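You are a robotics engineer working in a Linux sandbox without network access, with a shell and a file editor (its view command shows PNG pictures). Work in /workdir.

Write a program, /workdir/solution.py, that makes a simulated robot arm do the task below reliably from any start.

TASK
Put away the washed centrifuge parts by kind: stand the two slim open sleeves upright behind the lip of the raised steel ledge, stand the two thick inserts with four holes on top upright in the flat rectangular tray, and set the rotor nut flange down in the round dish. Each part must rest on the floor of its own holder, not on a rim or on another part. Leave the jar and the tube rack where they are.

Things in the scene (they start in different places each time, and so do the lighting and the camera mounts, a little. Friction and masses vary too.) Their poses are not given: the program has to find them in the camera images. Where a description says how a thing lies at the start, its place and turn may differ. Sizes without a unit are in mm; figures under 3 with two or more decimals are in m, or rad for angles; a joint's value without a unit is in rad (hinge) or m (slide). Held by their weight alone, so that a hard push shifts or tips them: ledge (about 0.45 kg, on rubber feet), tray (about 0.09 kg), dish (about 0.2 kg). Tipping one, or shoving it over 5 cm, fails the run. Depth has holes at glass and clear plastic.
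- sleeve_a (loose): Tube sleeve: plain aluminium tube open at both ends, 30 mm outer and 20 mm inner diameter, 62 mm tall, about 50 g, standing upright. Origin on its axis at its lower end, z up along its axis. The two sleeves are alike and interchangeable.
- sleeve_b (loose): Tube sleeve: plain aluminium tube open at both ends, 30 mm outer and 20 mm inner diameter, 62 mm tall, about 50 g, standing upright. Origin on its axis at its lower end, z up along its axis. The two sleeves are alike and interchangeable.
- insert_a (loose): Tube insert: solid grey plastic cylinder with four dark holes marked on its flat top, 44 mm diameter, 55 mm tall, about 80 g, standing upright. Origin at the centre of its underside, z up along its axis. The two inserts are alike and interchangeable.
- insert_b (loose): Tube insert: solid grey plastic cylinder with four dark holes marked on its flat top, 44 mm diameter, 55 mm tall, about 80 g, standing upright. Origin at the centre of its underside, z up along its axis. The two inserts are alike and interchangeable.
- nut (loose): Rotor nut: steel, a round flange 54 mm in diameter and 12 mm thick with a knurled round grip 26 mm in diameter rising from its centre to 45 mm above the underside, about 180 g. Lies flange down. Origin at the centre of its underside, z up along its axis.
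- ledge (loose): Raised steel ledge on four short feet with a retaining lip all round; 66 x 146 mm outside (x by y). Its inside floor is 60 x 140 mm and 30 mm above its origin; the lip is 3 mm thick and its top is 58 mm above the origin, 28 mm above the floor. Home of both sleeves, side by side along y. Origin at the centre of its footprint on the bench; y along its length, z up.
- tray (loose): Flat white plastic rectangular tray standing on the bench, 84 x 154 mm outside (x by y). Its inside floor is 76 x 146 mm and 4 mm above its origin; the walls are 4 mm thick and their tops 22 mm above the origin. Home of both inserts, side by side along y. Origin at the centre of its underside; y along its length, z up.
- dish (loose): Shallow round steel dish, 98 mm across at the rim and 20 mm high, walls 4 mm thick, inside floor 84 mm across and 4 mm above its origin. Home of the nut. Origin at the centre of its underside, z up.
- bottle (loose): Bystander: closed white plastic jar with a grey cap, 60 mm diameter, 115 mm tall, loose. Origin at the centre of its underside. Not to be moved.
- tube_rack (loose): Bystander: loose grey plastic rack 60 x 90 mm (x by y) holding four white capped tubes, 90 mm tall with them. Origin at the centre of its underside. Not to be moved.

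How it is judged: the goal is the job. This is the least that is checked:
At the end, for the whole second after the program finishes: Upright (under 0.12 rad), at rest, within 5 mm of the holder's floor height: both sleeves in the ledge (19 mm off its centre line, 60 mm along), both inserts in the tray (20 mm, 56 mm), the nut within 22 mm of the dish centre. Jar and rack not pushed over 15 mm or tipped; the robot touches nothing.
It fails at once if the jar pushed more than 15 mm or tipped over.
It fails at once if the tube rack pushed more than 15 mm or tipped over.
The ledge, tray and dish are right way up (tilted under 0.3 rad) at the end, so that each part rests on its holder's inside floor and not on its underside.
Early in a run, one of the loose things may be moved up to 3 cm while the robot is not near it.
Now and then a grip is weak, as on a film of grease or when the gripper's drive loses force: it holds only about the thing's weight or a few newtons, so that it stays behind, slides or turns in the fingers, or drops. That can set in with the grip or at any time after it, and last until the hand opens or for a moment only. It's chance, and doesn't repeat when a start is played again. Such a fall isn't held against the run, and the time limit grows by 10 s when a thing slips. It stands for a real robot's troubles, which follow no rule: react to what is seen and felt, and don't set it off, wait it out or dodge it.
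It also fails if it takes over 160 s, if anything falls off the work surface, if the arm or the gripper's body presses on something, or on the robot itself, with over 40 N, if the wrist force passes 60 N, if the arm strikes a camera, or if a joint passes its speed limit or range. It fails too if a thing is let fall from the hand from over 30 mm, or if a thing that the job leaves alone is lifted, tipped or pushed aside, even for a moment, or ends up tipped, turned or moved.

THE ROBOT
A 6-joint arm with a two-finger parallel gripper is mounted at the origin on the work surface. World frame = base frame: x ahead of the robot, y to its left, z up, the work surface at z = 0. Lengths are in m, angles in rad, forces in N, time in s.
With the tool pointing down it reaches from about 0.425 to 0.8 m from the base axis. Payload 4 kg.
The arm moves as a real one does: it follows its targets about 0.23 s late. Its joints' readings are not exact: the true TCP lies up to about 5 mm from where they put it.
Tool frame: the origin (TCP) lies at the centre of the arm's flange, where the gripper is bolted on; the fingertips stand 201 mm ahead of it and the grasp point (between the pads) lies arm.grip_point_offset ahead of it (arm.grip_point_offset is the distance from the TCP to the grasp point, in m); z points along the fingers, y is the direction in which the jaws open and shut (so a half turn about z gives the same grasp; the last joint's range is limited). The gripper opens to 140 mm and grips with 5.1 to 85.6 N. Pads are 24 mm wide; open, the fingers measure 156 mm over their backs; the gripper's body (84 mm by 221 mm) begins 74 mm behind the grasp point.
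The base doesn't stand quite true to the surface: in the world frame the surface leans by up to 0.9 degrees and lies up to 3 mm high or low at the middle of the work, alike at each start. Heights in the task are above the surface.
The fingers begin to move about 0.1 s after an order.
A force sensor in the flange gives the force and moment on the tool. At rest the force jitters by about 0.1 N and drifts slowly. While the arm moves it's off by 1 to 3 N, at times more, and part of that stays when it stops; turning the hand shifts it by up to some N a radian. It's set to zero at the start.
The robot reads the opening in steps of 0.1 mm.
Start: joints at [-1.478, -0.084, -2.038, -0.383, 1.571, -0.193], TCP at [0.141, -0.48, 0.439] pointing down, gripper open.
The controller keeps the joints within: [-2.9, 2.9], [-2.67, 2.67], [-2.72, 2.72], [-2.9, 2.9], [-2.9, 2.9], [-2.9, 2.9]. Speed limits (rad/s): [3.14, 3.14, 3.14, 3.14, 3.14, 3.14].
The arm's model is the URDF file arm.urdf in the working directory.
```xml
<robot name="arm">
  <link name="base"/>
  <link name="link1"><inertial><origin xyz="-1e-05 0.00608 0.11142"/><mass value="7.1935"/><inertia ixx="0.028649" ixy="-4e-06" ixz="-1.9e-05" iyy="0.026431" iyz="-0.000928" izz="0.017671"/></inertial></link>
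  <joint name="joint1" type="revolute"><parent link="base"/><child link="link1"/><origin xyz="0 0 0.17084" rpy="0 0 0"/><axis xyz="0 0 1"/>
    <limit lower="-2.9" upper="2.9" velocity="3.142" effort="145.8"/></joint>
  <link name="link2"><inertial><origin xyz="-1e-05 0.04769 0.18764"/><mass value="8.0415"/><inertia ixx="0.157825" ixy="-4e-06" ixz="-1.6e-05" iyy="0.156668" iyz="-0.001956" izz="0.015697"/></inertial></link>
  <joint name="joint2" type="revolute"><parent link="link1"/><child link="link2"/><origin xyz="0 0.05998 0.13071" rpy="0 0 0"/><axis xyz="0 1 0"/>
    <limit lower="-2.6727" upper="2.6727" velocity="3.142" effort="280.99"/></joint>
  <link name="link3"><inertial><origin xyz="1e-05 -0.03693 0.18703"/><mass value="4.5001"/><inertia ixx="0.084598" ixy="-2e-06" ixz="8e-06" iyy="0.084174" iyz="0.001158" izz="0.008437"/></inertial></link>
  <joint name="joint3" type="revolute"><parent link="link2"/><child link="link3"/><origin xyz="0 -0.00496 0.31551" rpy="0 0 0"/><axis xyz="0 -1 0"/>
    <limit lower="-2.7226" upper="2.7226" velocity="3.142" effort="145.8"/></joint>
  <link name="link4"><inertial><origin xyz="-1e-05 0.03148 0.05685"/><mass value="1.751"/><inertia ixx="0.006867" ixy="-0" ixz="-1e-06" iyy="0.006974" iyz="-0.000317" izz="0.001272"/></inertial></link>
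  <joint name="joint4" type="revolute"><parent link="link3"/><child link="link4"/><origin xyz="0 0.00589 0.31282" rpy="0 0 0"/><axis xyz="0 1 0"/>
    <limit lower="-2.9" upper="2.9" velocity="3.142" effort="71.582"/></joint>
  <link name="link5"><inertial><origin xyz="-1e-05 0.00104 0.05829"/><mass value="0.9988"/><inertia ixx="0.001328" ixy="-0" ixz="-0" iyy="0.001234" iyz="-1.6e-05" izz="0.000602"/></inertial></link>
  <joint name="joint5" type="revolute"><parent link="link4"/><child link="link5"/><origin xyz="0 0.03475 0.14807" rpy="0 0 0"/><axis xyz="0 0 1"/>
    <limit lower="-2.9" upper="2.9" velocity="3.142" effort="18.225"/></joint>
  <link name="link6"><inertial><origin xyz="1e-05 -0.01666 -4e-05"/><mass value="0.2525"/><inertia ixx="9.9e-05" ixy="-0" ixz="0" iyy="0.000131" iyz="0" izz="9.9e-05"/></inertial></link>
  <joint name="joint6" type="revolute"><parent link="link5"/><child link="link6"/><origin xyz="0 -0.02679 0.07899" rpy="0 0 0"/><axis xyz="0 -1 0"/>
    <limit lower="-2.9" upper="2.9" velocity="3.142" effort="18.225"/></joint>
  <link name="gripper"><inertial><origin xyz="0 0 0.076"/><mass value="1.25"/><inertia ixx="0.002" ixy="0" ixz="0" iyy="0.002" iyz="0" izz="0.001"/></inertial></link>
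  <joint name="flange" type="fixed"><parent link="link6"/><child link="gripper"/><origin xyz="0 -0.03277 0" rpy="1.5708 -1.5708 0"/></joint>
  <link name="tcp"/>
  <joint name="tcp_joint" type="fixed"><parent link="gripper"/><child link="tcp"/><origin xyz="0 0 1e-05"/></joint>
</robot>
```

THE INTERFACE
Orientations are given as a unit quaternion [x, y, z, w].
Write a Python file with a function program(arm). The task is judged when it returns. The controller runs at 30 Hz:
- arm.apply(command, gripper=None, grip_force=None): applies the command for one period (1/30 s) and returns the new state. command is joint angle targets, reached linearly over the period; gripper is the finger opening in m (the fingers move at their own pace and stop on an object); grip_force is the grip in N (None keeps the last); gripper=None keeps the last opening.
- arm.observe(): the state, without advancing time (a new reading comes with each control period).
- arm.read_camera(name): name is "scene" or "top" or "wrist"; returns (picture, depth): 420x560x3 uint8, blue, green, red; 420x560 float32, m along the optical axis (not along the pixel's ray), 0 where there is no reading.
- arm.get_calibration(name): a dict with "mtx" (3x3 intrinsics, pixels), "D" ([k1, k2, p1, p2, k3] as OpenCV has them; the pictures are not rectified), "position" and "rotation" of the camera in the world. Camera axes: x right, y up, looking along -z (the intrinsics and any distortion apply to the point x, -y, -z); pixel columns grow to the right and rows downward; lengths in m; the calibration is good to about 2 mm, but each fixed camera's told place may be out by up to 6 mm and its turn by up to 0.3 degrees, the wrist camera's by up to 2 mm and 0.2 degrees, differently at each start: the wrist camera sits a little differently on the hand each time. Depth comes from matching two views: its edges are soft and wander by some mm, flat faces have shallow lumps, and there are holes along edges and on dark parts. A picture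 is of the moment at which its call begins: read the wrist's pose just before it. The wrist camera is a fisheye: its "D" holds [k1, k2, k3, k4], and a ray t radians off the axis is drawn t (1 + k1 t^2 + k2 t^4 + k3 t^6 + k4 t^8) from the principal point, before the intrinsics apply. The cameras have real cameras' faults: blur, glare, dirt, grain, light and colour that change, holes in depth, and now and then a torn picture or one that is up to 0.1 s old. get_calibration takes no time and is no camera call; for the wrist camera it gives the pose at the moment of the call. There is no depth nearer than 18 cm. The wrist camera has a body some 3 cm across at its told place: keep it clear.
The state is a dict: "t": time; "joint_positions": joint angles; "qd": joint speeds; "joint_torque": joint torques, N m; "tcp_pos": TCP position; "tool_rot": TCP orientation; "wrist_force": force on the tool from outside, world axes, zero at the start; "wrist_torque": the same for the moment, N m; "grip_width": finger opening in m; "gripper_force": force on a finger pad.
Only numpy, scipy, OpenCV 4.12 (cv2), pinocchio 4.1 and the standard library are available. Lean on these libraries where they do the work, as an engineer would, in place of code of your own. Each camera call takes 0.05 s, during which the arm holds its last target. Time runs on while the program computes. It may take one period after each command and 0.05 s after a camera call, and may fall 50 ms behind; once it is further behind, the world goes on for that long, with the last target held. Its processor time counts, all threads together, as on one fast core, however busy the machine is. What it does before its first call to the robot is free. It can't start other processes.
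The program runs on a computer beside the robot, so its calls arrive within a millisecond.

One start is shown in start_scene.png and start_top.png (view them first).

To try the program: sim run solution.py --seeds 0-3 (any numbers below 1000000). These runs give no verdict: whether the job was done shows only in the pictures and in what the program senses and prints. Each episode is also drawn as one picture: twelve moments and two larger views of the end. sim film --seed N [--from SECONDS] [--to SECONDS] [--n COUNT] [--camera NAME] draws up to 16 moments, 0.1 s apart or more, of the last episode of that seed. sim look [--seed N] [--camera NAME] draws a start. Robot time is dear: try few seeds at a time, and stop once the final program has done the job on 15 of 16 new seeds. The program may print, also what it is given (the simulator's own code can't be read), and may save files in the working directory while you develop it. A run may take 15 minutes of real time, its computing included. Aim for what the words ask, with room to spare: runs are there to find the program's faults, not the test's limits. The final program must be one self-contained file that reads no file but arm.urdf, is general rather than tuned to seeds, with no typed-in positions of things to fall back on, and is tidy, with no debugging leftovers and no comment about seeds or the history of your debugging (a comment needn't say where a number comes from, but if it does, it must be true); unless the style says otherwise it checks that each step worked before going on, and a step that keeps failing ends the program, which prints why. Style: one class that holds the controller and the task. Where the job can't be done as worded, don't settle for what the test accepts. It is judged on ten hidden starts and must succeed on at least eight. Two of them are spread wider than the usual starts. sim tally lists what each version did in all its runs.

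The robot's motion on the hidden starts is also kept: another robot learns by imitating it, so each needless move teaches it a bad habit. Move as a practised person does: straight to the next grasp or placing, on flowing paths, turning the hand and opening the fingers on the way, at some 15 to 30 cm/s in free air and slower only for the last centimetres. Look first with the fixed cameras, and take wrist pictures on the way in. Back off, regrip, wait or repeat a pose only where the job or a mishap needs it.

View /workdir/start_scene.png

View /workdir/start_top.png

```bash
cd /workdir; ls -la; cat arm.urdf | head -50; sim --help; nproc; python3 -c "import cv2,pinocchio,scipy;print(cv2.__version__,scipy.__version__)"; pip list 2>/dev/null
```

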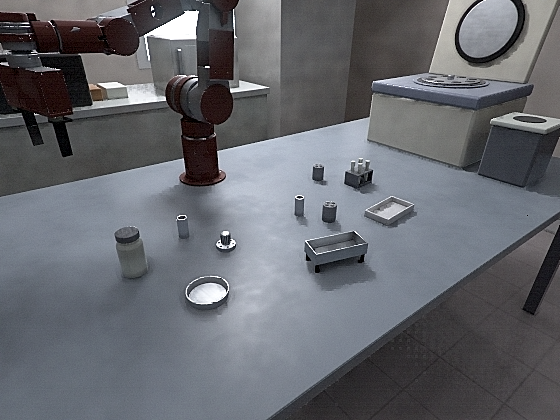

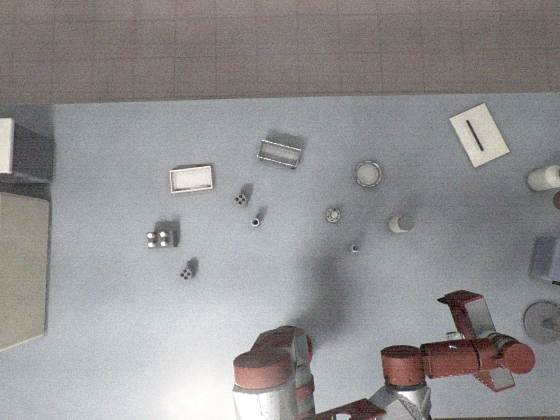

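```text
total 820
drwxr-xr-x  3 agent agent   4096 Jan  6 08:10 .
drwxr-xr-x 23 root  root    4096 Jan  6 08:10 ..
-rw-r--r--  1 agent agent   3067 Jan  1  1970 arm.urdf
drwxr-xr-x  2 agent agent   4096 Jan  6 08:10 pics
-rw-r--r--  1 agent agent 375987 Jan  1  1970 start_scene.png
-rw-r--r--  1 agent agent 445364 Jan  1  1970 start_top.png
<robot name="arm">
  <link name="base"/>
  <link name="link1"><inertial><origin xyz="-1e-05 0.00608 0.11142"/><mass value="7.1935"/><inertia ixx="0.028649" ixy="-4e-06" ixz="-1.9e-05" iyy="0.026431" iyz="-0.000928" izz="0.017671"/></inertial></link>
  <joint name="joint1" type="revolute"><parent link="base"/><child link="link1"/><origin xyz="0 0 0.17084" rpy="0 0 0"/><axis xyz="0 0 1"/>
    <limit lower="-2.9" upper="2.9" velocity="3.142" effort="145.8"/></joint>
  <link name="link2"><inertial><origin xyz="-1e-05 0.04769 0.18764"/><mass value="8.0415"/><inertia ixx="0.157825" ixy="-4e-06" ixz="-1.6e-05" iyy="0.156668" iyz="-0.001956" izz="0.015697"/></inertial></link>
  <joint name="joint2" type="revolute"><parent link="link1"/><child link="link2"/><origin xyz="0 0.05998 0.13071" rpy="0 0 0"/><axis xyz="0 1 0"/>
    <limit lower="-2.6727" upper="2.6727" velocity="3.142" effort="280.99"/></joint>
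  <link name="link3"><inertial><origin xyz="1e-05 -0.03693 0.18703"/><mass value="4.5001"/><inertia ixx="0.084598" ixy="-2e-06" ixz="8e-06" iyy="0.084174" iyz="0.001158" izz="0.008437"/></inertial></link>
  <joint name="joint3" type="revolute"><parent link="link2"/><child link="link3"/><origin xyz="0 -0.00496 0.31551" rpy="0 0 0"/><axis xyz="0 -1 0"/>
    <limit lower="-2.7226" upper="2.7226" velocity="3.142" effort="145.8"/></joint>
  <link name="link4"><inertial><origin xyz="-1e-05 0.03148 0.05685"/><mass value="1.751"/><inertia ixx="0.006867" ixy="-0" ixz="-1e-06" iyy="0.006974" iyz="-0.000317" izz="0.001272"/></inertial></link>
  <joint name="joint4" type="revolute"><parent link="link3"/><child link="link4"/><origin xyz="0 0.00589 0.31282" rpy="0 0 0"/><axis xyz="0 1 0"/>
    <limit lower="-2.9" upper="2.9" velocity="3.142" effort="71.582"/></joint>
  <link name="link5"><inertial><origin xyz="-1e-05 0.00104 0.05829"/><mass value="0.9988"/><inertia ixx="0.001328" ixy="-0" ixz="-0" iyy="0.001234" iyz="-1.6e-05" izz="0.000602"/></inertial></link>
  <joint name="joint5" type="revolute"><parent link="link4"/><child link="link5"/><origin xyz="0 0.03475 0.14807" rpy="0 0 0"/><axis xyz="0 0 1"/>
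    <limit lower="-2.9" upper="2.9" velocity="3.142" effort="18.225"/></joint>
  <link name="link6"><inertial><origin xyz="1e-05 -0.01666 -4e-05"/><mass value="0.2525"/><inertia ixx="9.9e-05" ixy="-0" ixz="0" iyy="0.000131" iyz="0" izz="9.9e-05"/></inertial></link>
  <joint name="joint6" type="revolute"><parent link="link5"/><child link="link6"/><origin xyz="0 -0.02679 0.07899" rpy="0 0 0"/><axis xyz="0 -1 0"/>
    <limit lower="-2.9" upper="2.9" velocity="3.142" effort="18.225"/></joint>
  <link name="gripper"><inertial><origin xyz="0 0 0.076"/><mass value="1.25"/><inertia ixx="0.002" ixy="0" ixz="0" iyy="0.002" iyz="0" izz="0.001"/></inertial></link>
  <joint name="flange" type="fixed"><parent link="link6"/><child link="gripper"/><origin xyz="0 -0.03277 0" rpy="1.5708 -1.5708 0"/></joint>
  <link name="tcp"/>
  <joint name="tcp_joint" type="fixed"><parent link="gripper"/><child link="tcp"/><origin xyz="0 0 1e-05"/></joint>
</robot>usage: sim [-h] {run,look,film,tally} ...

positional arguments:
  {run,look,film,tally}

options:
  -h, --help            show this help message and exit
4
4.12.0 1.16.1
```

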